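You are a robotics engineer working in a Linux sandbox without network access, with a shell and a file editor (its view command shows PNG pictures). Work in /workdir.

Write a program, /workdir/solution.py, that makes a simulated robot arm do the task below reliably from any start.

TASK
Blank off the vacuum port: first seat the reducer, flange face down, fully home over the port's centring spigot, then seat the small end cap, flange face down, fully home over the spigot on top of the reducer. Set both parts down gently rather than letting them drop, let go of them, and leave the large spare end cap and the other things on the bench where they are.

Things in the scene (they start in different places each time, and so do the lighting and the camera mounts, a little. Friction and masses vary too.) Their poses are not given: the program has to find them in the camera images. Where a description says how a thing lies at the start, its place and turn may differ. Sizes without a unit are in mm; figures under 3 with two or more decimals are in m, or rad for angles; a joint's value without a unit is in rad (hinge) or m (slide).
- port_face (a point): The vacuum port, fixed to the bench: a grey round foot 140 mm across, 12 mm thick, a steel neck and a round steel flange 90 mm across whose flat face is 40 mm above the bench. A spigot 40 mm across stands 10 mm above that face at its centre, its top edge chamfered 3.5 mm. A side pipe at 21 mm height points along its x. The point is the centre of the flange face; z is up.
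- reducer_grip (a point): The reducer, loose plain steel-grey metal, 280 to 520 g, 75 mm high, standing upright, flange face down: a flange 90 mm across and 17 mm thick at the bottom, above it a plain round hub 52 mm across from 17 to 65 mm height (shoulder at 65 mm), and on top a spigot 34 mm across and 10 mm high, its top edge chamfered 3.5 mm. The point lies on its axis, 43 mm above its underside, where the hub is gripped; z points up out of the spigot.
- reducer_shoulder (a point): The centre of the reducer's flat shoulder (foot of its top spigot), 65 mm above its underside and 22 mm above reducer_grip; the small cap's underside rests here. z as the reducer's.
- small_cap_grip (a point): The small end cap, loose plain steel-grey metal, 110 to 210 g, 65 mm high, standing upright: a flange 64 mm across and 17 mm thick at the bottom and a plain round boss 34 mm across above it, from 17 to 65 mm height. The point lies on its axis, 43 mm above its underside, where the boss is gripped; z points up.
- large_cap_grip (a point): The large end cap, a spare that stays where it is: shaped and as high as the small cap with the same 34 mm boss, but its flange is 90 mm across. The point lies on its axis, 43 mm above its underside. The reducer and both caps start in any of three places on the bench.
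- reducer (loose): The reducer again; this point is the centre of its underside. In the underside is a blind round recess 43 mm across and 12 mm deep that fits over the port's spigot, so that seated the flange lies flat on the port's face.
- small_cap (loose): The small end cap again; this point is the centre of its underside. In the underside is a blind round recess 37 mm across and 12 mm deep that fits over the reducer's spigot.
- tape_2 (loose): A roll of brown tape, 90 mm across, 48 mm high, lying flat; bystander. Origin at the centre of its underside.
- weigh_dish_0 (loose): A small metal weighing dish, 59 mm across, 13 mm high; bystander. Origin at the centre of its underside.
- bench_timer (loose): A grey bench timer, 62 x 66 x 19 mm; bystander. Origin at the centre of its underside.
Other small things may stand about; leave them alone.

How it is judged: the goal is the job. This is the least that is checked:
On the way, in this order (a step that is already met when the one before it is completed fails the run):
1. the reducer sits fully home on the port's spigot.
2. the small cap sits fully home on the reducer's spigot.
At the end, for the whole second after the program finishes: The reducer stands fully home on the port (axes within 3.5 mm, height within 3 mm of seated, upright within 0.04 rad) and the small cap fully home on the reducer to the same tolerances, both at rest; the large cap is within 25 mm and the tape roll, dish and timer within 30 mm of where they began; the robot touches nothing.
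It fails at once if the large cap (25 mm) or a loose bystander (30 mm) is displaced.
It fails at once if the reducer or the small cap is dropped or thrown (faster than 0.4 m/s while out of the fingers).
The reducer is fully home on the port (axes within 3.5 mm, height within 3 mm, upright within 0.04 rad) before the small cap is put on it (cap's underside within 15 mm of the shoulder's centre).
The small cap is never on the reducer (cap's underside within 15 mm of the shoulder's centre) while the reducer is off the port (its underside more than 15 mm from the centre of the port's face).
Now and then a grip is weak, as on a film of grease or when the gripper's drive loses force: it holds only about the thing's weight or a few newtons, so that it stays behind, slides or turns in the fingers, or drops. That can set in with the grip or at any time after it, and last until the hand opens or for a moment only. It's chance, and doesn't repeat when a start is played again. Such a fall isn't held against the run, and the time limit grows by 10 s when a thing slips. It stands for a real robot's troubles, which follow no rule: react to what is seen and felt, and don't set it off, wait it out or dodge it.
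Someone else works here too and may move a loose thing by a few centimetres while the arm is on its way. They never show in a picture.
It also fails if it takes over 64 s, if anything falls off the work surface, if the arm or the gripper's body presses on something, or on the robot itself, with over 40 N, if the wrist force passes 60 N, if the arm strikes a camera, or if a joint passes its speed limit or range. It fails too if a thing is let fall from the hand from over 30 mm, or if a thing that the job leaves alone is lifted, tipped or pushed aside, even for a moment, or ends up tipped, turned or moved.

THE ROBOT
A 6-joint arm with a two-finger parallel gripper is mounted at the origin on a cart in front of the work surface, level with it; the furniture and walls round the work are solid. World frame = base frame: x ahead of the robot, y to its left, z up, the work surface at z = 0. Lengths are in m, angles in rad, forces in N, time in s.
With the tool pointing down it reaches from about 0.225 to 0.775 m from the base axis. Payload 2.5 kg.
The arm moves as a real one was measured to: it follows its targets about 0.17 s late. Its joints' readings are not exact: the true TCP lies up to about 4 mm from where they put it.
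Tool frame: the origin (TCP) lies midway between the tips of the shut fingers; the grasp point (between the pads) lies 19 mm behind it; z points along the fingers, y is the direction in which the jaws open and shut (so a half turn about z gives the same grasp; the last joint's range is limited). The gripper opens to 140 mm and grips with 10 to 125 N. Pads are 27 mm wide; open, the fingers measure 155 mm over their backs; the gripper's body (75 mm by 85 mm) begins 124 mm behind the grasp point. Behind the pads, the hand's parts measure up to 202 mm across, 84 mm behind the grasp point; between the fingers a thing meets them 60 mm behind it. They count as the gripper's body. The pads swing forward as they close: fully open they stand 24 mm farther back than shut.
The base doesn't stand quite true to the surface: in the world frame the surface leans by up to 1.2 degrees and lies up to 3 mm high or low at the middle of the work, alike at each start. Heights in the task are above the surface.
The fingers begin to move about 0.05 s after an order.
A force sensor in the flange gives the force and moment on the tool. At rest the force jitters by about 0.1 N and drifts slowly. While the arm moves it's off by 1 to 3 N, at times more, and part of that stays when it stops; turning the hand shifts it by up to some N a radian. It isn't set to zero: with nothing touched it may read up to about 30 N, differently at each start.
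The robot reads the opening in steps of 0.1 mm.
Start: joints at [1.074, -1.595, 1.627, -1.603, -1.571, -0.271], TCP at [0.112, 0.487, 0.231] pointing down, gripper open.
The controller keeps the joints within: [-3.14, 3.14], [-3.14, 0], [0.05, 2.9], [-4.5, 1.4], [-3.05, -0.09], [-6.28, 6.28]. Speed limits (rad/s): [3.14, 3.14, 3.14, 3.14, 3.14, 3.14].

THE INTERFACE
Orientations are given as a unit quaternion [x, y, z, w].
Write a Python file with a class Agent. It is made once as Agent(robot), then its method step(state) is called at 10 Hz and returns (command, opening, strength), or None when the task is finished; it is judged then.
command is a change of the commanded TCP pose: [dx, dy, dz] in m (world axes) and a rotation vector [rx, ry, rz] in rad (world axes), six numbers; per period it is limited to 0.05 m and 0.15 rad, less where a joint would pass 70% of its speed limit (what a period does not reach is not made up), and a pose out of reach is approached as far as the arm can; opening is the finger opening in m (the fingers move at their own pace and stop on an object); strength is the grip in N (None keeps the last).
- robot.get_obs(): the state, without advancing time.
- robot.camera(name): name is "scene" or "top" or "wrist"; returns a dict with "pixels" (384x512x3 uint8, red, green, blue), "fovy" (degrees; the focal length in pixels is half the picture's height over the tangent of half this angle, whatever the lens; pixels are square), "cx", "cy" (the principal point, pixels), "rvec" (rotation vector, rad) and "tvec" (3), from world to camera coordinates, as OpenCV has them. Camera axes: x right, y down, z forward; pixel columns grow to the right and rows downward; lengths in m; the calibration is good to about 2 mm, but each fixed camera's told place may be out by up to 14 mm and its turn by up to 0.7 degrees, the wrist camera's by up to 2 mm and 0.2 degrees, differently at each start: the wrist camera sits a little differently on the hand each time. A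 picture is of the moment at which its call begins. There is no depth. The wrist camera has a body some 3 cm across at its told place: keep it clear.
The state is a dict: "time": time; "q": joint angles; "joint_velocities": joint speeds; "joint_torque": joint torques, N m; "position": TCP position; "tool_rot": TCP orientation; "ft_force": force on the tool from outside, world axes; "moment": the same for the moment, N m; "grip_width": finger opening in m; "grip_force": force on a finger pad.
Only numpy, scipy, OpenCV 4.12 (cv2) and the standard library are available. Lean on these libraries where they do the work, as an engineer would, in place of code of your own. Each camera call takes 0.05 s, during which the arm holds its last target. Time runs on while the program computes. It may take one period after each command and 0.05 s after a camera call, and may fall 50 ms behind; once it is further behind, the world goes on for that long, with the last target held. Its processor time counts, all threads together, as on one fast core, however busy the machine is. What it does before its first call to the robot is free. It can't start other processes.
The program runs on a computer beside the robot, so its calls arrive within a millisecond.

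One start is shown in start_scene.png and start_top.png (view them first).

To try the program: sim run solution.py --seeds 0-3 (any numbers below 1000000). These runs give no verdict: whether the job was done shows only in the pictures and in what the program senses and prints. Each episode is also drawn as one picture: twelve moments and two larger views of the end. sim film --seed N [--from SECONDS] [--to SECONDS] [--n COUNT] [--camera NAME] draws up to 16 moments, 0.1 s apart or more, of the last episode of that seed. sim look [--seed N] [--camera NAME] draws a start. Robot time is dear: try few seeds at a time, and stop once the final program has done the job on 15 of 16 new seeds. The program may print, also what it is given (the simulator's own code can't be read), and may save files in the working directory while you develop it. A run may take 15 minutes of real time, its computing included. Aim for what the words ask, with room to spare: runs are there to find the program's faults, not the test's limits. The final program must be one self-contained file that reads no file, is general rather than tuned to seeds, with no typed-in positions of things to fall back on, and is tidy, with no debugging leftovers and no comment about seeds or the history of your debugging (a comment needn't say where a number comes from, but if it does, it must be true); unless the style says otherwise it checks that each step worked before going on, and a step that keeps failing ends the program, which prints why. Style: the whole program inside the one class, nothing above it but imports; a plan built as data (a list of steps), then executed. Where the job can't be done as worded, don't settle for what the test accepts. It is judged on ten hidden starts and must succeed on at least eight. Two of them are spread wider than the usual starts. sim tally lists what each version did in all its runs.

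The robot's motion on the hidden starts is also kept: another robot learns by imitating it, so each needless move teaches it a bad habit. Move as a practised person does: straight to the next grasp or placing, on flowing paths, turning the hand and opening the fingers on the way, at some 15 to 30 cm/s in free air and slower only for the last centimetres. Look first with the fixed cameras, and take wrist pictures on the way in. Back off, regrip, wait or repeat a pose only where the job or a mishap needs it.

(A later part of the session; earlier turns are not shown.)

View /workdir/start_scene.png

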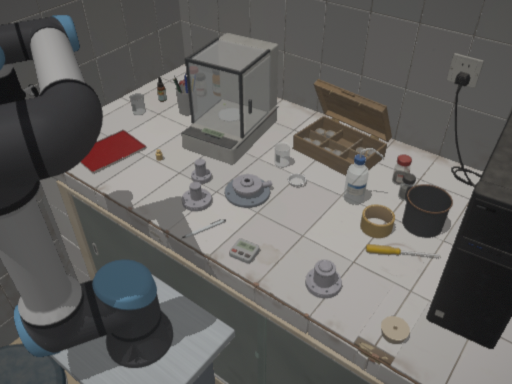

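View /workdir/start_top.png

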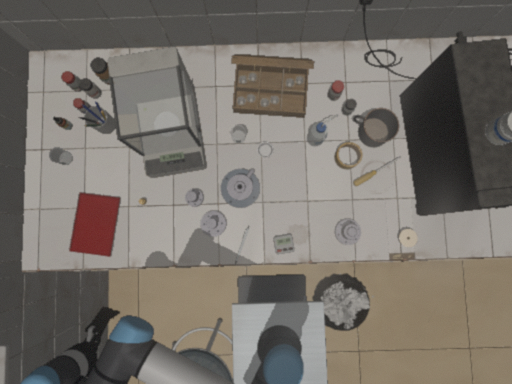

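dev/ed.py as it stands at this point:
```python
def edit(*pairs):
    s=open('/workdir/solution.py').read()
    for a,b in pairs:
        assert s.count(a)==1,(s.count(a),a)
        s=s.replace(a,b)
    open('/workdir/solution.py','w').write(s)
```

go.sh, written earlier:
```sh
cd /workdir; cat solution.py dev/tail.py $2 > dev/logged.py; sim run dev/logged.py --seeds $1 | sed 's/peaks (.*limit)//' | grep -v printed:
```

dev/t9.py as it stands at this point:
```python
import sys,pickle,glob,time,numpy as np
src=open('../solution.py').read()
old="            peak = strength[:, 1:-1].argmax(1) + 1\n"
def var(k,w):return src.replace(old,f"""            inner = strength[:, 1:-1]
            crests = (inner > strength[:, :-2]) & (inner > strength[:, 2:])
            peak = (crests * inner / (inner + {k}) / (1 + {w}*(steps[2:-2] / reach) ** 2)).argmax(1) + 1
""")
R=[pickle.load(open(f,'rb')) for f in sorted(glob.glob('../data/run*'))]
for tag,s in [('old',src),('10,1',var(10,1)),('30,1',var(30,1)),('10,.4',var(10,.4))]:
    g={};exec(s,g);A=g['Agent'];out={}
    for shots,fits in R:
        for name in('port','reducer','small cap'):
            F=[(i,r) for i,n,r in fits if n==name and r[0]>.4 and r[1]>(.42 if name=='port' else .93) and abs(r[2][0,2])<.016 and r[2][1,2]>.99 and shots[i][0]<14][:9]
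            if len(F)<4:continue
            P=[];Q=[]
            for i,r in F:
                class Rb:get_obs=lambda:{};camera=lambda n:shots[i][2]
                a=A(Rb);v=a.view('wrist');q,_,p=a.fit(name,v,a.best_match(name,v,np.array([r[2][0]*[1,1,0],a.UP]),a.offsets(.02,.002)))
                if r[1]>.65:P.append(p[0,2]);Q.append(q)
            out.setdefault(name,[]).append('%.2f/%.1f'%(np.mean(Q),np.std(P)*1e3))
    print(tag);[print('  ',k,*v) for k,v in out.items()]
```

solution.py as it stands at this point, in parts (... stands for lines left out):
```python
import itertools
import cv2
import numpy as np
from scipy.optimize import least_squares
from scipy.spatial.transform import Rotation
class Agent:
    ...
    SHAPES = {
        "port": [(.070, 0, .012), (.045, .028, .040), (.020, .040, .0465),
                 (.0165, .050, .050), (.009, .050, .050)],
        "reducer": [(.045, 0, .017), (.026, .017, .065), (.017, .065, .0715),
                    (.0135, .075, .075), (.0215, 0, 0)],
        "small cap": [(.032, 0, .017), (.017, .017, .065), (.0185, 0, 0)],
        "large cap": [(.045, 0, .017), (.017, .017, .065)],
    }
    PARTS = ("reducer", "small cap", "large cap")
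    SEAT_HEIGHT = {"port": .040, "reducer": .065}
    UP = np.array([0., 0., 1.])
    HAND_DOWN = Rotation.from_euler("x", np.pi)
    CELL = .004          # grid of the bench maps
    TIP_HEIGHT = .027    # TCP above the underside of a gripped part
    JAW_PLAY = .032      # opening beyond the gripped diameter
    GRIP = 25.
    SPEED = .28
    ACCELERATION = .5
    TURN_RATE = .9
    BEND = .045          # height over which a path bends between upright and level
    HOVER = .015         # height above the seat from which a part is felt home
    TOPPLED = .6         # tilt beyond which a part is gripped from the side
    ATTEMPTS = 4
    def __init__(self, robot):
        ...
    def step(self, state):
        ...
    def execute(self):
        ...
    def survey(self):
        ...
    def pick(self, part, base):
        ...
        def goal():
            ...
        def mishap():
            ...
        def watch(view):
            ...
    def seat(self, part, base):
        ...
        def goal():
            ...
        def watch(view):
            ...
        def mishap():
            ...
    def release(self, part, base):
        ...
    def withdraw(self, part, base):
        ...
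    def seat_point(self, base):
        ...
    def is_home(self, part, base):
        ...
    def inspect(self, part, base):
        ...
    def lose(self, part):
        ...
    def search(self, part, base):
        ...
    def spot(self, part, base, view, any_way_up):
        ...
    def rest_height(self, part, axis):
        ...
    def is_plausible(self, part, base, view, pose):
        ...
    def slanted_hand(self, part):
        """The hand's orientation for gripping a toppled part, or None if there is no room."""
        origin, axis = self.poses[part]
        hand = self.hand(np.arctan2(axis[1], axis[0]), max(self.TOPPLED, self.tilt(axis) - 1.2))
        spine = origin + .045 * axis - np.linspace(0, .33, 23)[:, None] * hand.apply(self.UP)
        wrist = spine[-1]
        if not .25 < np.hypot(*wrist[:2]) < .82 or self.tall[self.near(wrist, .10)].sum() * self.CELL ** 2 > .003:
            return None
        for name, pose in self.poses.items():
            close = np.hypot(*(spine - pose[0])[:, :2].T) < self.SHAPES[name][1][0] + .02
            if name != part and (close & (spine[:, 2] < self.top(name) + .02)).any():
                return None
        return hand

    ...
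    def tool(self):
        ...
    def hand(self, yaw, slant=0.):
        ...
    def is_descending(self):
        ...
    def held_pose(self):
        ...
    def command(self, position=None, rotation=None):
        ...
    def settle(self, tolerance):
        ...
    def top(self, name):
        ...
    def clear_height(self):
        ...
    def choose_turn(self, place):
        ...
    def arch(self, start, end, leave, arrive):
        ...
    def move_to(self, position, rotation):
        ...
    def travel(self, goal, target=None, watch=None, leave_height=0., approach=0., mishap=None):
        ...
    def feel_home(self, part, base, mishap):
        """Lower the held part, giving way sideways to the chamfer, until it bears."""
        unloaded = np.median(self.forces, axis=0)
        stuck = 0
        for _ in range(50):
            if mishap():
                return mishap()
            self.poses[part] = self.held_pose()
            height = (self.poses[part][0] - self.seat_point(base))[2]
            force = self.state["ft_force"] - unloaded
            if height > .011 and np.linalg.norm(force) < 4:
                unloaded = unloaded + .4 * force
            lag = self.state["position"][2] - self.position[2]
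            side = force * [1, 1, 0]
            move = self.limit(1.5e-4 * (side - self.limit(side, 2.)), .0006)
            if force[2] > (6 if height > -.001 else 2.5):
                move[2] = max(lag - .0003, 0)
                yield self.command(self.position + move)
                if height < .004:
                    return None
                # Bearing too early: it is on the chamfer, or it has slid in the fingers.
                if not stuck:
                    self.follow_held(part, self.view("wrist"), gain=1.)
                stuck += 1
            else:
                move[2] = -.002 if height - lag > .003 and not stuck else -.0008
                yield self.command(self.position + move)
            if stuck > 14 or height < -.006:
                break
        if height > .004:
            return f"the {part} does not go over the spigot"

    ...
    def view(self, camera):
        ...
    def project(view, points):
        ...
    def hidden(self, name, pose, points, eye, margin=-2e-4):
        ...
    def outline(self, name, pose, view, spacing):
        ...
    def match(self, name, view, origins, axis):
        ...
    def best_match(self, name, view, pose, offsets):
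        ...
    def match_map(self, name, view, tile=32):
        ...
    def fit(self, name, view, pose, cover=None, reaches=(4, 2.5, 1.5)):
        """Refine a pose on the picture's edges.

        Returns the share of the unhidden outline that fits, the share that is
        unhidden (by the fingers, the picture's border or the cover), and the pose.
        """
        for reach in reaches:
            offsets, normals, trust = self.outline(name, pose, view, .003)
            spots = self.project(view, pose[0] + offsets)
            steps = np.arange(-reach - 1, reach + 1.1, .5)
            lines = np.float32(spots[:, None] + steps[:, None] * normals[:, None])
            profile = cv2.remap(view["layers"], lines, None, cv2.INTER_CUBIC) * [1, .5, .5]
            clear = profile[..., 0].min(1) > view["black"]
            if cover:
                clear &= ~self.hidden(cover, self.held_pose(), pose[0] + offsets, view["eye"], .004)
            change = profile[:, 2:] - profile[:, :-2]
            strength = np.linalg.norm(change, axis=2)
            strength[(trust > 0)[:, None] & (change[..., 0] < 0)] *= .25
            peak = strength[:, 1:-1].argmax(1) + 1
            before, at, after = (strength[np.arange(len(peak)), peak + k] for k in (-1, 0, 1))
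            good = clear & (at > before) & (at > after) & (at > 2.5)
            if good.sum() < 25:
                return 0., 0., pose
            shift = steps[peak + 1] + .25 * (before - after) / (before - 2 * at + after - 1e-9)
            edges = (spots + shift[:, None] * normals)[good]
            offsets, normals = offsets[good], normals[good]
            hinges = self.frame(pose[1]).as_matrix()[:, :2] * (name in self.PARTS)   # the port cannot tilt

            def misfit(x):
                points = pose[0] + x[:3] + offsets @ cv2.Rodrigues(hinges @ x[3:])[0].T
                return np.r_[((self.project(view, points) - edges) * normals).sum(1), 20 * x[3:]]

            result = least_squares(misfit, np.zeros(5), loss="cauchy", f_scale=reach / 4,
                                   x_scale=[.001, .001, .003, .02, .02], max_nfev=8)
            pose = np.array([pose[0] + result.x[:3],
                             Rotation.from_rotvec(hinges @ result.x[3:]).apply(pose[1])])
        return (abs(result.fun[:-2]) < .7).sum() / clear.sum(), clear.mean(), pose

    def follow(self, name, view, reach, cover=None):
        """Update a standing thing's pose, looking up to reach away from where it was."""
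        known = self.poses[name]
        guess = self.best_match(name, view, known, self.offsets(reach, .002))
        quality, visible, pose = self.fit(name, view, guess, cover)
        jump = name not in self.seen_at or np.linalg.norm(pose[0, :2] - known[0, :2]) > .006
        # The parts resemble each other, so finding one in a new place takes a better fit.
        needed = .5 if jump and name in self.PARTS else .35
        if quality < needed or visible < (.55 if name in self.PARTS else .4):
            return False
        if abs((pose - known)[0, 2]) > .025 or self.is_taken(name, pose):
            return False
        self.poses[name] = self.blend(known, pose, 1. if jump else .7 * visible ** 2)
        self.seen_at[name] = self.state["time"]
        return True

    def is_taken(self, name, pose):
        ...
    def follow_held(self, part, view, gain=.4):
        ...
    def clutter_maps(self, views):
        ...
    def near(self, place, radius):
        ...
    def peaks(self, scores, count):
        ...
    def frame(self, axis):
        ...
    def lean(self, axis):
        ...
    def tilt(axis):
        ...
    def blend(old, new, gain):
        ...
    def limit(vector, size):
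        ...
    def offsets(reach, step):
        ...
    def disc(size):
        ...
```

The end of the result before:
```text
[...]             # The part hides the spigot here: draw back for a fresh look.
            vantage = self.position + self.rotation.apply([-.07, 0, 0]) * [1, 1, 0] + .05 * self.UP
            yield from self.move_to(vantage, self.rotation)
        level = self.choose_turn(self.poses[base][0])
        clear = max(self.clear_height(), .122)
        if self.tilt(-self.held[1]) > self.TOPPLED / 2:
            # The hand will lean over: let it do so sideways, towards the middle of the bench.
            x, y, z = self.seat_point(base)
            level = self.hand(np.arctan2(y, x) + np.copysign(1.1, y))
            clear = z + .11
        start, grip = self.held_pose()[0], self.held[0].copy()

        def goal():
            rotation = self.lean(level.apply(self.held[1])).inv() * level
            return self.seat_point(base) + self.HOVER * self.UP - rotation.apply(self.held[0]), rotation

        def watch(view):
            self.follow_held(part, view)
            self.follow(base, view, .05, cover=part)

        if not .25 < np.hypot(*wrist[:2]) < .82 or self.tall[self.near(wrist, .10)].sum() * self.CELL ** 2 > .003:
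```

```bash
cd /workdir/dev; python3 - <<'E'
from ed import edit
edit(("""        if not .25 < np.hypot(*wrist[:2]) < .82 or self.tall[self.near(wrist, .10)].sum() * self.CELL ** 2 > .003:""",
"""        blocked_area = self.tall[self.near(wrist, .10)].sum() * self.CELL ** 2
        if not .25 < np.hypot(*wrist[:2]) < .82 or blocked_area > .003:"""))
E
cd ..; sim run solution.py --seeds 100-107 | sed 's/peaks (.*limit)//' | grep -v printed:
```

```text
seed 100: ran (22.11 s, 0.71 s of it while the program computed)
  : {'wrist_N': 13.72, 'joint_speed': 0.48}
    'seat' failed: the reducer does not go over the spigot. Trying again.
    The reducer and the small cap are seated.
seed 101: ran (21.88 s, 0.73 s of it while the program computed)
  : {'wrist_N': 11.01, 'joint_speed': 0.47}
    'seat' failed: the reducer stayed behind. Trying again.
    'seat' failed: the reducer stayed behind. Trying again.
    The reducer and the small cap are seated.
seed 102: ran (15.47 s, 0.67 s of it while the program computed)
  : {'wrist_N': 15.97, 'joint_speed': 0.21}; upsets: ['reducer was moved 26 mm at 1.9 s']
    The reducer and the small cap are seated.
seed 103: ran (16.03 s, 0.68 s of it while the program computed)
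  : {'wrist_N': 15.0, 'joint_speed': 0.46}; upsets: ['reducer was moved 18 mm at 2.0 s']
    The reducer and the small cap are seated.
seed 104: ran (14.82 s, 0.68 s of it while the program computed)
  : {'wrist_N': 14.39, 'joint_speed': 0.31}
    The reducer and the small cap are seated.
seed 105: ran (17.19 s, 0.69 s of it while the program computed)
  : {'wrist_N': 13.3, 'joint_speed': 0.36}; upsets: ['reducer was moved 29 mm at 3.8 s']
    The reducer and the small cap are seated.
seed 106: ran (19.52 s, 0.68 s of it while the program computed)
  : {'wrist_N': 10.28, 'joint_speed': 0.25}
    'seat' failed: the wrist camera does not show the port. Trying again.
    The reducer and the small cap are seated.
seed 107: ran (15.87 s, 0.68 s of it while the program computed)
  : {'wrist_N': 14.46, 'joint_speed': 0.45}
    The reducer and the small cap are seated.
seed 100 drawn, picture: /workdir/pics/film_54_100.png
seed 101 drawn, picture: /workdir/pics/film_54_101.png
seed 102 drawn, picture: /workdir/pics/film_54_102.png
seed 103 drawn, picture: /workdir/pics/film_54_103.png
seed 104 drawn, picture: /workdir/pics/film_54_104.png
seed 105 drawn, picture: /workdir/pics/film_54_105.png
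seed 106 drawn, picture: /workdir/pics/film_54_106.png
seed 107 drawn, picture: /workdir/pics/film_54_107.png
8 run
```

```bash
cd /workdir; sim film --seed 100 --from 5.5 --to 11 --n 12 --camera wrist; sim film --seed 106 --from 3.8 --to 8.2 --n 12 --camera wrist; sh dev/go.sh 100,106 | tee /tmp/o; for i in $(awk '$1=="id"{print $2}' /tmp/o); do echo == $i; grep -v "fit reducer" data/log_$i.txt | grep -A48 -m1 "fit port"; grep held data/log_$i.txt | sed -n '1p;20p;30p'; done
```

View /workdir/pics/part_4_100.png

View /workdir/pics/part_5_106.png

```text
picture: /workdir/pics/part_4_100.png
picture: /workdir/pics/part_5_106.png
seed 100: ran (18.43 s, 0.68 s of it while the program computed)
  : {'wrist_N': 11.41, 'joint_speed': 0.48}
    id 384742
      feel 2.0s [-1.1  2.7  4. ]
    t9.2 reducer gap [-1.   2.3  3.5] [-0.006 -0.013] q0.80
      feel 1.2s [ 0.2  0.  -1.1]
    t16.2 small cap gap [ 0.2  0.2 -1.1] [-0.017  0.004] q0.75
    t17.1 small cap gap [ 0.3  0.5 -1.9] [-0.018  0.004] q0.77
    The reducer and the small cap are seated.
seed 106: ran (19.52 s, 0.68 s of it while the program computed)
  : {'wrist_N': 10.28, 'joint_speed': 0.25}
    id 377576
    'seat' failed: the wrist camera does not show the port. Trying again.
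      feel 1.0s [ 0.4 -0.1  0.6]
    t10.0 reducer gap [ 0.4 -0.   0.7] [-0.012 -0.001] q0.80
      feel 1.0s [ 0.4 -0.1  0.9]
    t17.3 small cap gap [ 0.4 -0.   1.2] [-0.012 -0.002] q0.77
    t18.2 small cap gap [0.5 0.4 1.3] [-0.015  0.   ] q0.67
    The reducer and the small cap are seated.
seed 100 drawn, picture: /workdir/pics/film_56_100.png
seed 106 drawn, picture: /workdir/pics/film_56_106.png
2 run
== 384742
      fit port q0.00 v0.00  532.0 -166.0 0.0  ax 0.000 0.000
3.78 p 384.7 352.3 17.1 c 384.5 352.3 28.0 yaw -0.15 F 3.6 -7.3 1.1 w 50.1 g 25.5
      fit port q0.00 v0.00  532.0 -166.0 0.0  ax 0.000 0.000
3.98 p 384.3 352.2 17.7 c 384.5 352.3 50.5 yaw -0.15 F 3.8 -6.1 -7.7 w 50.1 g 25.1
      fit port q0.00 v0.00  532.0 -166.0 0.0  ax 0.000 0.000
4.13 p 384.1 352.1 26.6 c 384.7 351.7 84.3 yaw -0.12 F 4.2 -5.5 -7.9 w 50.1 g 25.1
      fit port q0.00 v0.00  532.0 -166.0 0.0  ax 0.000 0.000
4.28 p 384.3 352.1 46.5 c 393.1 332.0 111.8 yaw 0.01 F 3.7 -7.0 -8.8 w 50.1 g 25.2
      fit port q0.00 v0.00  532.0 -166.0 0.0  ax 0.000 0.000
4.43 p 385.6 350.4 76.4 c 406.7 299.8 121.1 yaw 0.15 F 3.7 -3.9 -8.0 w 50.1 g 25.2
4.58 p 392.6 334.8 103.6 c 416.1 277.6 122.5 yaw 0.24 F 4.0 -4.8 -7.4 w 50.1 g 25.2
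4.68 p 401.4 314.1 114.2 c 425.5 255.2 122.6 yaw 0.33 F 5.1 -7.1 -5.9 w 50.1 g 25.2
4.78 p 411.2 291.0 119.6 c 435.0 232.9 122.8 yaw 0.42 F 4.4 -6.4 -5.9 w 50.1 g 25.2
4.88 p 420.6 268.3 121.5 c 444.4 210.6 123.0 yaw 0.51 F 5.0 -7.0 -5.8 w 50.1 g 25.2
4.98 p 430.1 245.9 122.3 c 453.9 188.3 123.2 yaw 0.60 F 3.8 -6.5 -6.6 w 50.1 g 25.2
5.08 p 439.4 223.6 122.6 c 463.3 166.0 123.3 yaw 0.69 F 4.8 -6.8 -8.8 w 50.1 g 25.2
5.18 p 448.9 201.3 122.8 c 472.7 143.7 123.5 yaw 0.78 F 6.4 -6.9 -6.4 w 50.1 g 25.2
5.28 p 458.3 179.0 123.0 c 482.2 121.4 123.7 yaw 0.87 F 4.9 -8.3 -6.2 w 50.1 g 25.2
5.38 p 467.7 156.7 123.2 c 491.6 99.0 123.9 yaw 0.96 F 5.0 -8.6 -7.0 w 50.1 g 25.2
5.48 p 477.1 134.4 123.4 c 501.1 76.7 124.0 yaw 1.05 F 5.0 -7.6 -6.7 w 50.1 g 25.2
      fit port q0.41 v1.00  579.8 -107.3 -7.0  ax 0.000 0.000
5.58 p 486.6 112.1 123.5 c 513.7 49.3 117.2 yaw 1.18 F 5.8 -9.1 -7.1 w 50.1 g 25.2
      fit port q0.52 v0.79  578.8 -105.5 -5.4  ax 0.000 0.000
5.73 p 498.9 83.1 123.2 c 527.3 17.1 118.1 yaw 1.32 F 6.2 -7.3 -5.2 w 50.1 g 25.2
      fit port q0.51 v0.62  580.5 -108.1 -8.6  ax 0.000 0.000
5.88 p 511.0 55.6 118.8 c 541.6 -16.1 117.7 yaw 1.45 F 6.0 -5.3 -6.9 w 50.1 g 25.2
      fit port q0.68 v0.37  579.9 -107.3 -7.7  ax 0.000 0.000
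6.03 p 524.5 24.6 118.0 c 555.6 -48.9 117.4 yaw 1.59 F 6.2 -6.8 -5.1 w 50.1 g 25.2
      fit port q0.76 v0.30  580.2 -107.5 -8.3  ax 0.000 0.000
6.18 p 538.6 -8.1 117.6 c 567.9 -77.8 112.2 yaw 1.71 F 6.1 -5.7 -6.2 w 50.1 g 25.2
      fit port q0.00 v0.00  537.7 -81.0 -6.9  ax 0.000 0.000
6.33 p 552.6 -40.7 116.9 c 576.3 -97.5 100.1 yaw 1.80 F 6.4 -7.3 -4.8 w 50.1 g 25.2
      fit port q0.00 v0.00  557.7 -111.0 -6.9  ax 0.000 0.000
6.48 p 564.9 -69.9 112.4 c 579.7 -105.6 84.7 yaw 1.80 F 7.4 -7.5 -4.8 w 50.1 g 25.2
      fit port q0.54 v0.09  560.4 -133.9 -44.4  ax 0.000 0.000
6.63 p 573.9 -91.4 102.0 c 580.3 -107.0 74.1 yaw 1.80 F 8.1 -7.9 -5.0 w 50.1 g 25.2
      fit port q0.91 v0.30  579.1 -103.1 -5.3  ax 0.000 0.000
6.78 p 578.3 -102.4 88.0 c 580.3 -107.0 73.8 yaw 1.80 F 7.5 -9.0 -6.0 w 50.1 g 25.2
FEEL
6.93 p 579.6 -105.9 77.2 c 580.3 -107.0 71.8 yaw 1.80 F 8.0 -7.6 -7.2 w 50.1 g 25.2
7.03 p 579.9 -106.6 74.5 c 580.3 -107.0 69.8 yaw 1.80 F 8.0 -8.1 -6.1 w 50.1 g 25.2
7.13 p 580.1 -106.8 72.6 c 580.3 -107.0 67.8 yaw 1.80 F 8.3 -8.4 -6.3 w 50.1 g 25.2
7.23 p 580.1 -106.9 70.7 c 580.3 -107.0 65.8 yaw 1.80 F 8.3 -8.1 -6.4 w 50.1 g 25.2
7.33 p 580.2 -106.6 68.8 c 580.2 -106.6 68.5 yaw 1.80 F 6.8 -3.7 -0.1 w 50.1 g 25.7
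7.43 p 580.1 -106.1 67.2 c 580.0 -106.1 67.7 yaw 1.80 F 6.2 -2.7 -7.0 w 50.1 g 25.2
7.58 p 579.8 -105.9 67.4 c 579.9 -105.8 66.9 yaw 1.80 F 6.7 -4.3 -6.9 w 50.1 g 25.2
7.68 p 579.8 -105.8 67.4 c 579.9 -105.8 66.1 yaw 1.80 F 7.1 -6.2 -6.5 w 50.1 g 25.2
7.78 p 579.7 -105.6 66.9 c 579.9 -105.8 65.3 yaw 1.80 F 7.5 -6.8 -6.1 w 50.1 g 25.2
7.88 p 579.7 -105.6 66.2 c 579.9 -105.8 64.5 yaw 1.80 F 7.0 -7.4 -6.3 w 50.1 g 25.2
      fit reducer q0.79 v0.87  384.9 353.0 -8.6  ax -0.012 0.005 held 0.2 -0.7 25.7
      fit reducer q0.85 v0.84  523.8 25.0 92.5  ax -0.004 -0.012 held 0.2 -0.8 25.5
      fit reducer q0.83 v0.82  577.6 -102.4 62.2  ax -0.001 -0.015 held 0.2 -0.7 25.8
== 377576
      fit port q0.00 v0.00  532.0 -118.0 0.0  ax 0.000 0.000
3.77 p 512.5 288.2 20.8 c 512.2 288.1 31.5 yaw 1.75 F -1.3 -1.9 6.1 w 49.9 g 25.8
      fit port q0.00 v0.00  532.0 -118.0 0.0  ax 0.000 0.000
3.98 p 512.1 288.0 21.3 c 512.2 288.1 54.1 yaw 1.75 F 0.1 -1.5 -3.6 w 49.9 g 25.1
      fit port q0.00 v0.00  532.0 -118.0 0.0  ax 0.000 0.000
4.12 p 511.8 288.0 30.0 c 512.5 286.7 87.6 yaw 1.72 F -0.8 -1.5 -4.6 w 49.9 g 25.1
      fit port q0.00 v0.00  532.0 -118.0 0.0  ax 0.000 0.000
4.28 p 512.1 287.9 50.0 c 518.1 258.4 115.7 yaw 1.62 F -0.7 -2.0 -4.1 w 49.9 g 25.1
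      fit port q0.00 v0.00  532.0 -118.0 0.0  ax 0.000 0.000
4.42 p 513.2 284.9 79.8 c 526.0 217.9 122.9 yaw 1.51 F -1.2 1.4 -2.9 w 49.9 g 25.2
4.58 p 518.0 262.7 107.3 c 531.4 190.5 123.5 yaw 1.44 F -0.6 2.3 -2.7 w 49.9 g 25.2
4.67 p 523.3 236.1 116.9 c 536.8 163.0 123.9 yaw 1.37 F -0.4 -1.9 -1.2 w 49.9 g 25.2
4.78 p 529.0 207.1 121.3 c 542.2 135.5 124.2 yaw 1.30 F -0.6 -1.9 -1.9 w 49.9 g 25.2
      fit port q0.83 v0.28  578.6 -65.0 -5.0  ax 0.000 0.000
4.88 p 534.4 179.0 122.9 c 550.3 94.3 124.8 yaw 1.20 F 0.9 0.5 -1.3 w 49.9 g 25.2
      fit port q0.78 v0.27  578.9 -67.0 -7.7  ax 0.000 0.000
5.03 p 541.3 142.6 123.8 c 558.5 53.1 125.3 yaw 1.09 F 0.3 1.5 -1.3 w 49.9 g 25.2
      fit port q0.75 v0.33  579.3 -65.2 -6.7  ax 0.000 0.000
5.17 p 549.0 103.6 124.4 c 566.6 11.9 125.8 yaw 0.99 F 0.0 1.2 -3.1 w 49.9 g 25.2
      fit port q0.74 v0.37  579.4 -64.5 -6.9  ax 0.000 0.000
5.33 p 557.1 62.8 124.9 c 573.4 -22.6 123.6 yaw 0.90 F 2.0 0.8 -1.5 w 49.9 g 25.2
      fit port q0.82 v0.35  579.5 -63.4 -5.8  ax 0.000 0.000
5.47 p 565.1 22.2 125.2 c 578.6 -49.0 115.0 yaw 0.83 F 0.2 0.8 -3.6 w 49.9 g 25.2
      fit port q0.00 v0.00  540.0 -42.0 0.0  ax 0.000 0.000
5.62 p 572.0 -13.5 123.3 c 581.5 -63.9 100.3 yaw 0.80 F 1.2 0.2 -0.5 w 49.9 g 25.2
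      fit port q0.41 v0.09  542.2 -68.3 -4.0  ax 0.000 0.000
5.78 p 577.4 -41.4 115.9 c 582.3 -67.9 86.7 yaw 0.80 F 0.8 -1.6 0.2 w 49.9 g 25.1
      fit port q0.78 v0.33  580.6 -61.5 -3.5  ax 0.000 0.000
5.92 p 580.5 -58.8 103.1 c 582.3 -68.2 82.0 yaw 0.80 F 2.7 -2.5 -1.2 w 49.9 g 25.1
      fit port q0.84 v0.37  580.8 -61.7 -3.8  ax 0.000 0.000
6.08 p 581.7 -65.9 90.2 c 582.3 -68.2 82.0 yaw 0.80 F 2.1 -2.1 -2.1 w 49.9 g 25.1
      fit port q0.81 v0.37  581.1 -61.8 -3.9  ax 0.000 0.000
6.22 p 582.0 -67.8 83.6 c 582.3 -68.2 82.1 yaw 0.80 F 2.5 -1.3 -2.6 w 49.9 g 25.1
      fit port q0.85 v0.37  581.0 -61.8 -3.8  ax 0.000 0.000
6.38 p 582.1 -68.1 82.0 c 582.3 -68.2 82.0 yaw 0.80 F 2.1 -1.3 -2.2 w 49.9 g 25.1
      fit port q0.81 v0.37  581.0 -61.7 -4.0  ax 0.000 0.000
6.53 p 582.1 -68.1 81.8 c 582.3 -68.2 82.1 yaw 0.80 F 1.7 -1.2 -2.1 w 49.9 g 25.1
      fit port q0.84 v0.37  581.0 -61.8 -3.9  ax 0.000 0.000
6.67 p 582.1 -68.1 81.8 c 582.3 -68.2 82.0 yaw 0.80 F 1.8 -1.2 -2.2 w 49.9 g 25.1
      fit port q0.83 v0.37  581.0 -61.8 -3.9  ax 0.000 0.000
6.83 p 582.1 -68.1 81.8 c 582.3 -68.2 82.0 yaw 0.80 F 1.7 -1.2 -2.2 w 49.9 g 25.1
6.97 p 582.1 -68.1 81.7 c 582.3 -68.2 87.0 yaw 0.80 F 2.0 -1.4 -2.2 w 49.9 g 25.1
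7.08 p 582.0 -68.1 82.1 c 581.9 -68.6 97.0 yaw 0.80 F 1.5 -1.5 -3.0 w 49.9 g 25.1
7.17 p 581.9 -68.1 85.2 c 579.6 -70.9 111.6 yaw 0.80 F 1.4 -1.4 -2.2 w 49.9 g 25.1
7.28 p 581.6 -68.5 92.6 c 571.3 -79.5 127.1 yaw 0.80 F 1.2 -1.4 -3.5 w 49.9 g 25.1
7.38 p 579.8 -70.5 104.3 c 559.5 -91.7 131.9 yaw 0.80 F 3.8 -0.5 -2.2 w 49.9 g 25.1
7.47 p 574.5 -76.4 117.7 c 549.3 -102.2 132.0 yaw 0.80 F 3.1 -0.6 -1.6 w 49.9 g 25.1
7.58 p 565.4 -86.0 126.6 c 541.3 -110.4 132.0 yaw 0.80 F 2.7 -0.8 -1.2 w 49.9 g 25.1
7.67 p 555.4 -96.2 130.2 c 535.7 -116.2 132.0 yaw 0.80 F 2.6 -1.7 -0.9 w 49.9 g 25.1
      fit reducer q0.82 v1.00  512.2 288.1 -6.1  ax -0.004 -0.004 held -0.0 -0.4 26.9
      fit reducer q0.80 v0.95  556.7 63.0 98.1  ax -0.002 -0.002 held -0.0 -0.4 26.8
      fit reducer q0.80 v0.98  581.3 -65.7 63.2  ax -0.003 0.001 held -0.1 -0.4 27.0
```

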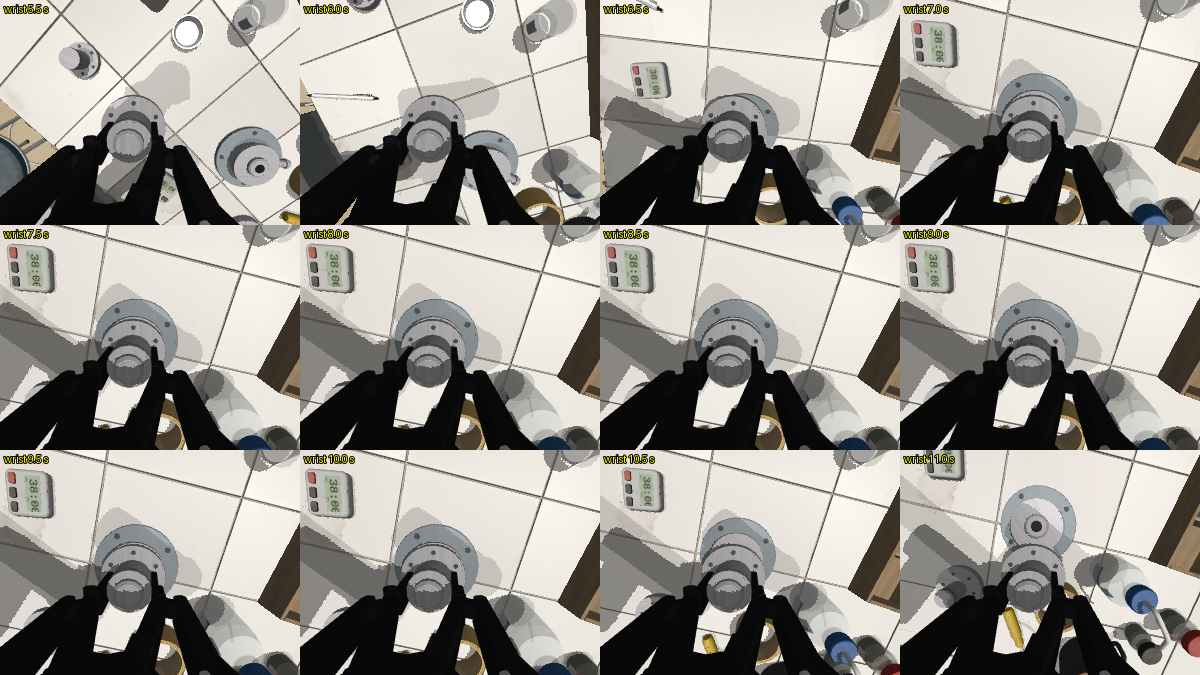

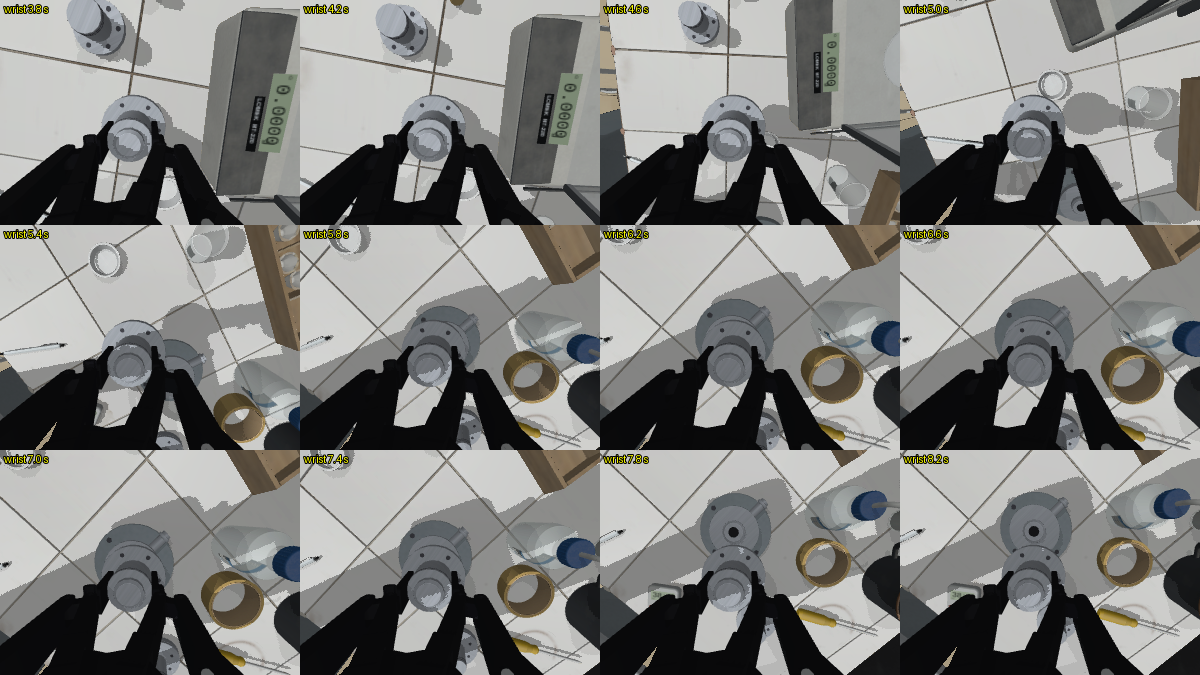

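```bash
cd /workdir/dev; python3 - <<'E'
from ed import edit
s=open('../solution.py').read()
sec=lambda a,b:s[s.index(a):s.index(b)]
edit((sec("        # The parts resemble","        self.seen_at[name] = self.state"),'''        # The parts resemble each other, so finding one in a new place takes a better fit.
        in_full = visible > .55 and quality > (.5 if jump and name in self.PARTS else .35)
        in_part = cover is not None and visible > .25 and quality > .72
        if not (in_full or in_part) or abs((pose - known)[0, 2]) > .025 or self.is_taken(name, pose):
            return False
        self.poses[name] = self.blend(known, pose, 1. if jump else .6)
'''),
("            hinges = self.frame(pose[1]).as_matrix()[:, :2] * (name in self.PARTS)   # the port cannot tilt\n","            hinges = self.frame(pose[1]).as_matrix()[:, :2] * may_tilt\n"),
("        for reach in reaches:","        may_tilt = name in self.PARTS and cover is None\n        for reach in reaches:"),
("                if height < .004:","                if height < .005:"),
("""        if height > .004:
            return f"the {part} does not go over the spigot"
""","""        # In a weak grip the part may have come to rest without being felt.
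        self.follow_held(part, self.view("wrist"), gain=1.)
        if abs((self.poses[part][0] - self.seat_point(base))[2]) > .005:
            return f"the {part} does not come to bear on the {base}"
"""))
E
sh go.sh 100,106,11,32
```

```text
seed 100: ran (17.22 s, 0.68 s of it while the program computed)
  : {'wrist_N': 32.65, 'joint_speed': 0.48}
    id 947758
      feel 0.9s [0.2 0.4 2.8]
    t8.0 reducer gap [0.  0.4 3.1] [-0.006 -0.008] q0.77
      feel 1.2s [ 0.3 -0.1 -0.7]
    t15.0 small cap gap [ 0.2  0.1 -0.9] [-0.015  0.004] q0.80
    t15.9 small cap gap [ 0.2  0.4 -1.4] [-0.017  0.003] q0.78
    The reducer and the small cap are seated.
seed 106: ran (17.07 s, 0.68 s of it while the program computed)
  : {'wrist_N': 13.98, 'joint_speed': 0.25}
    id 941951
      feel 1.0s [ 0.8 -0.3  1.3]
    t7.3 reducer gap [ 0.8 -0.1  1.4] [-0.013 -0.001] q0.76
      feel 1.2s [ 0.5 -0.1 -0.7]
    t14.9 small cap gap [ 0.3 -0.1 -0.6] [-0.011 -0.003] q0.77
    t15.7 small cap gap [ 0.5  0.2 -0.8] [-0.015 -0.001] q0.73
    The reducer and the small cap are seated.
seed 11: ran (17.45 s, 0.7 s of it while the program computed)
  : {'wrist_N': 13.33, 'joint_speed': 0.31}
    id 113624
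      feel 1.0s [ 0.3 -0.1  2.3]
    t8.0 reducer gap [ 0.1 -0.1  2.4] [-0.018 -0.004] q0.80
      feel 1.3s [ 0.6 -0.1 -0. ]
    t15.2 small cap gap [ 0.4 -0.1 -0.5] [-0.007  0.007] q0.74
    t16.1 small cap gap [ 0.5  0.1 -1.5] [-0.012  0.005] q0.85
    The reducer and the small cap are seated.
seed 32: ran (15.32 s, 0.68 s of it while the program computed)
  : {'wrist_N': 16.45, 'joint_speed': 0.45}
    id 940975
      feel 0.9s [ 0.7 -0.   2.2]
    t6.6 reducer gap [0.5 0.1 2.5] [-0.014  0.002] q0.81
      feel 1.2s [ 0.5  0.  -0.5]
    t13.1 small cap gap [ 0.4 -0.1 -0.4] [-0.01  -0.001] q0.77
    t14.0 small cap gap [ 0.6  0.1 -0.5] [-0.014 -0.001] q0.75
    The reducer and the small cap are seated.
seed 11 drawn, picture: /workdir/pics/film_60_11.png
seed 32 drawn, picture: /workdir/pics/film_60_32.png
seed 100 drawn, picture: /workdir/pics/film_60_100.png
seed 106 drawn, picture: /workdir/pics/film_60_106.png
4 run
```

```bash
cd /workdir; sed -i 's/height - lag > .003 and/height - lag > .005 and/' solution.py; for r in 200-207 208-215; do sim run solution.py --seeds $r | sed 's/peaks (.*limit)//' | grep -v -e printed: -e drawn; done; python3 - <<'E'
import cv2,glob,numpy as np
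F=[cv2.imread(glob.glob('/workdir/pics/film_*_%d.png'%s)[0]) for s in range(200,216)]
ims=[f[700:1050,90:540] for f in F]
cv2.imwrite('/workdir/dev/o.png',np.vstack([np.hstack(ims[i:i+4]) for i in range(0,16,4)]))
ims=[cv2.resize(np.hstack([f[65:205,70:250],f[515:655,970:1150]]),None,fx=1.35,fy=1.35,interpolation=2) for f in F]
cv2.imwrite('/workdir/dev/o2.png',np.vstack([np.hstack(ims[i:i+4]) for i in range(0,16,4)]))
E
```

View /workdir/dev/o.png

View /workdir/dev/o2.png

```text
seed 200: ran (16.7 s, 0.7 s of it while the program computed)
  : {'wrist_N': 11.92, 'joint_speed': 0.34}
    The reducer and the small cap are seated.
seed 201: ran (18.2 s, 0.75 s of it while the program computed)
  : {'wrist_N': 13.87, 'joint_speed': 0.24}
    'seat' failed: the reducer stayed behind. Trying again.
    The reducer and the small cap are seated.
seed 202: ran (15.07 s, 0.68 s of it while the program computed)
  : {'wrist_N': 16.9, 'joint_speed': 0.24}
    The reducer and the small cap are seated.
seed 203: ran (21.77 s, 0.67 s of it while the program computed)
  : {'wrist_N': 17.0, 'joint_speed': 0.3}; upsets: ['reducer was moved 23 mm at 3.8 s']
    'seat' failed: the wrist camera does not show the port. Trying again.
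    The reducer and the small cap are seated.
seed 204: ran (16.15 s, 0.7 s of it while the program computed)
  : {'wrist_N': 11.45, 'joint_speed': 0.29}
    The reducer and the small cap are seated.
seed 205: ran (16.62 s, 0.72 s of it while the program computed)
  : {'wrist_N': 11.08, 'joint_speed': 0.3}; upsets: ['reducer was moved 21 mm at 2.7 s']
    The reducer and the small cap are seated.
seed 206: ran (18.28 s, 0.68 s of it while the program computed)
  : {'wrist_N': 11.21, 'joint_speed': 0.37}; upsets: ['reducer was moved 22 mm at 3.8 s']
    The reducer and the small cap are seated.
seed 207: ran (18.39 s, 0.69 s of it while the program computed)
  : {'wrist_N': 18.09, 'joint_speed': 0.39}; upsets: ['reducer was moved 16 mm at 2.3 s']
    The reducer and the small cap are seated.
8 run
seed 208: ran (17.47 s, 0.67 s of it while the program computed)
  : {'wrist_N': 14.52, 'joint_speed': 0.32}
    The reducer and the small cap are seated.
seed 209: ran (16.38 s, 0.68 s of it while the program computed)
  : {'wrist_N': 13.12, 'joint_speed': 0.3}
    The reducer and the small cap are seated.
seed 210: ran (19.42 s, 0.68 s of it while the program computed)
  : {'wrist_N': 10.61, 'joint_speed': 0.35}; upsets: ['reducer was moved 23 mm at 3.7 s']
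    'seat' failed: the small cap stayed behind. Trying again.
    The reducer and the small cap are seated.
seed 211: ran (17.87 s, 0.68 s of it while the program computed)
  : {'wrist_N': 9.28, 'joint_speed': 0.43}; upsets: ['reducer was moved 22 mm at 3.0 s']
    The reducer and the small cap are seated.
seed 212: ran (15.26 s, 0.71 s of it while the program computed)
  : {'wrist_N': 22.01, 'joint_speed': 0.23}
    The reducer and the small cap are seated.
seed 213: ran (17.23 s, 0.73 s of it while the program computed)
  : {'wrist_N': 11.39, 'joint_speed': 0.41}
    The reducer and the small cap are seated.
seed 214: ran (14.7 s, 0.65 s of it while the program computed)
  : {'wrist_N': 14.7, 'joint_speed': 0.31}; upsets: ['reducer was moved 24 mm at 2.1 s']
    The reducer and the small cap are seated.
seed 215: ran (16.8 s, 0.65 s of it while the program computed)
  : {'wrist_N': 9.66, 'joint_speed': 0.42}; upsets: ['reducer was moved 25 mm at 3.3 s']
    The reducer and the small cap are seated.
8 run
```

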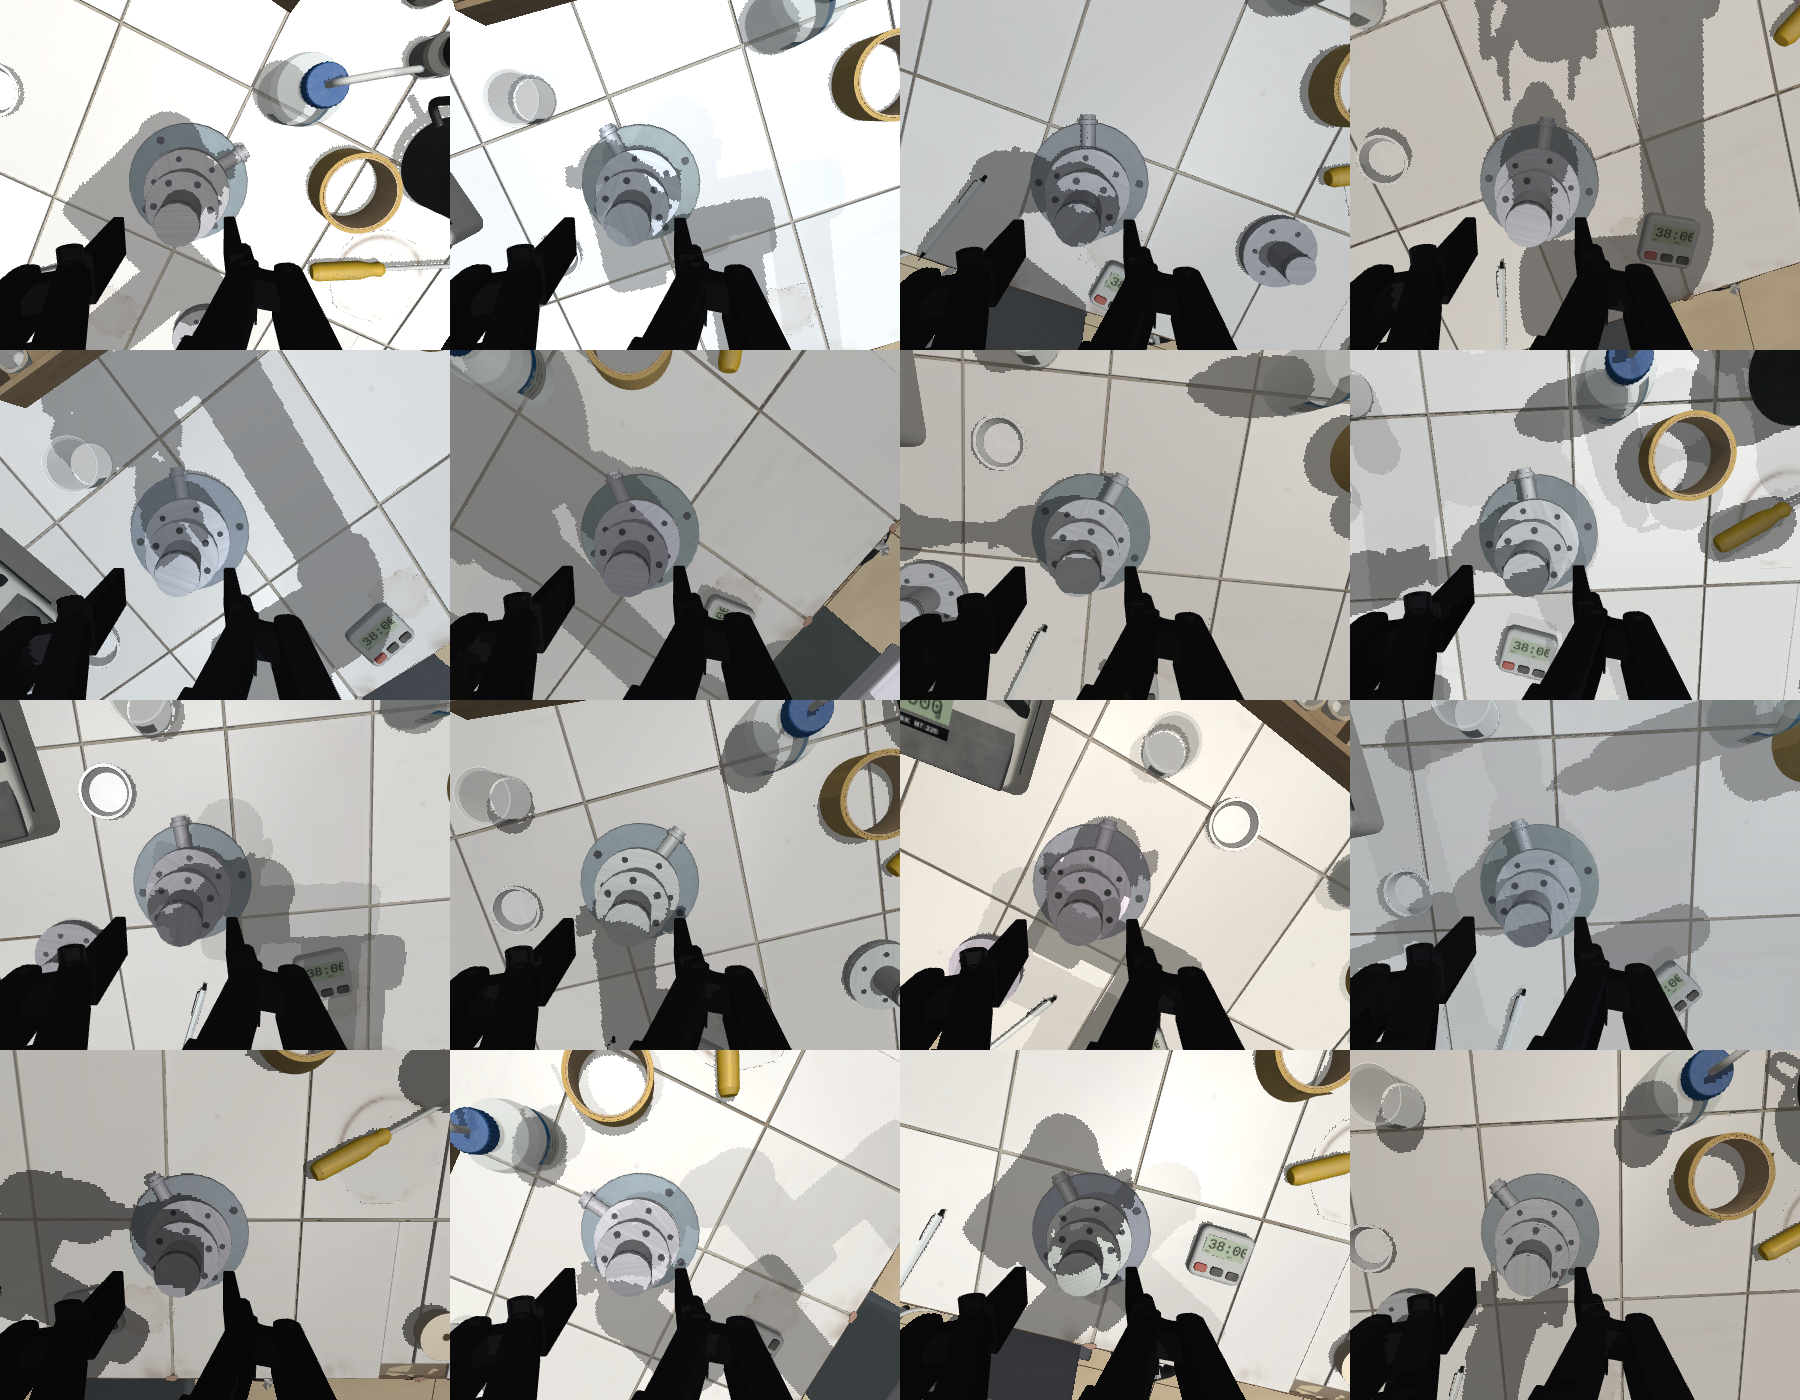

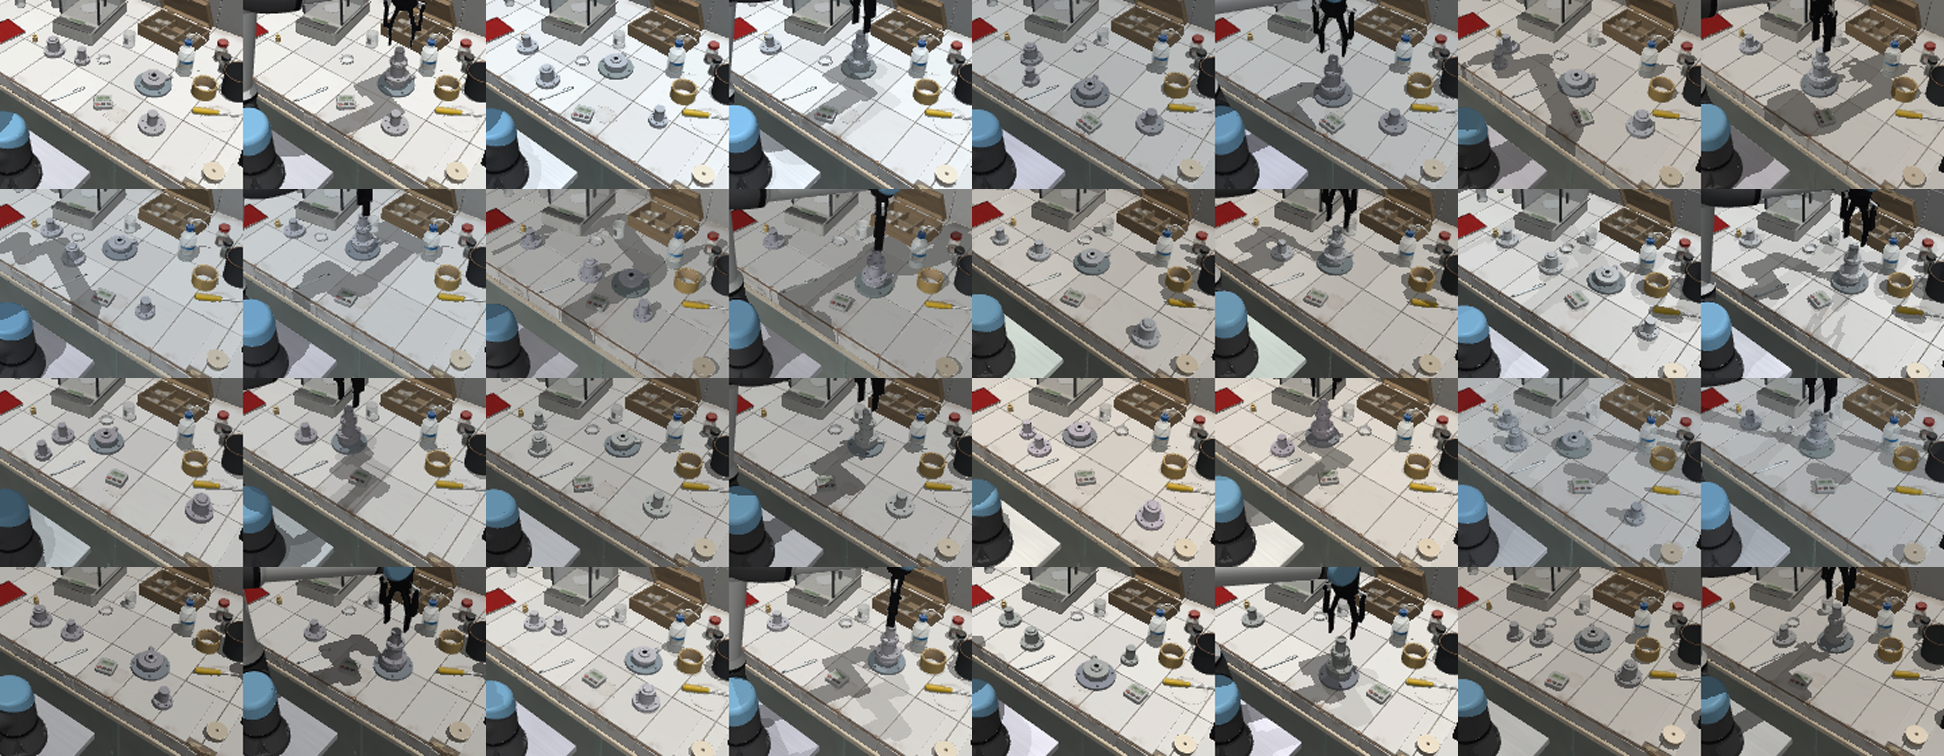

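```bash
cd /workdir; grep -nE '^[^ ]' solution.py; grep -niE 'seed|debug|open\(|pickle|print\(' solution.py; wc -l solution.py; sim tally | tail -20
```

```text
1:import itertools
3:import cv2
4:import numpy as np
5:from scipy.optimize import least_squares
6:from scipy.spatial.transform import Rotation
9:class Agent:
93:                print(f"Stopping: '{action.__name__}' keeps failing: {reason}.")
95:            print(f"'{action.__name__}' failed: {reason}. Trying again.")
97:        print("The reducer and the small cap are seated.")
748 solution.py
version 1, dev/probe.py: 28 runs, on seeds 0-27; peak wrist force 0 N, highest fall 0 mm, largest shift of a thing to be left alone 0 mm
version 2, dev/probe2.py: 1 runs, on seeds 1; peak wrist force 1 N, highest fall 0 mm, largest shift of a thing to be left alone 0 mm
version 3, dev/logged.py: 1 runs, on seeds 1; peak wrist force 12 N, highest fall 0 mm, largest shift of a thing to be left alone 0 mm
version 4, dev/logged.py: 4 runs, on seeds 2,5,11,20; peak wrist force 28 N, highest fall 0 mm, largest shift of a thing to be left alone 0 mm
version 5, dev/logged.py: 4 runs, on seeds 30-33; peak wrist force 66 N, highest fall 31 mm, largest shift of a thing to be left alone 0 mm
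version 6, dev/logged.py: 3 runs, on seeds 30,32,34; peak wrist force 62 N, highest fall 36 mm, largest shift of a thing to be left alone 49 mm
version 7, dev/logged.py: 2 runs, on seeds 35-36; peak wrist force 20 N, highest fall 0 mm, largest shift of a thing to be left alone 0 mm
version 8, dev/logged.py: 3 runs, on seeds 34,37-38; peak wrist force 16 N, highest fall 102 mm, largest shift of a thing to be left alone 0 mm
version 9, solution.py: 8 runs, on seeds 100-107; peak wrist force 16 N, highest fall 0 mm, largest shift of a thing to be left alone 0 mm
version 10, dev/logged.py: 2 runs, on seeds 100,106; peak wrist force 11 N, highest fall 0 mm, largest shift of a thing to be left alone 0 mm
version 11, dev/logged.py: 4 runs, on seeds 11,32,100,106; peak wrist force 33 N, highest fall 0 mm, largest shift of a thing to be left alone 0 mm
version 12, solution.py as it stands: 16 runs, on seeds 200-215; peak wrist force 22 N, highest fall 0 mm, largest shift of a thing to be left alone 0 mm
```

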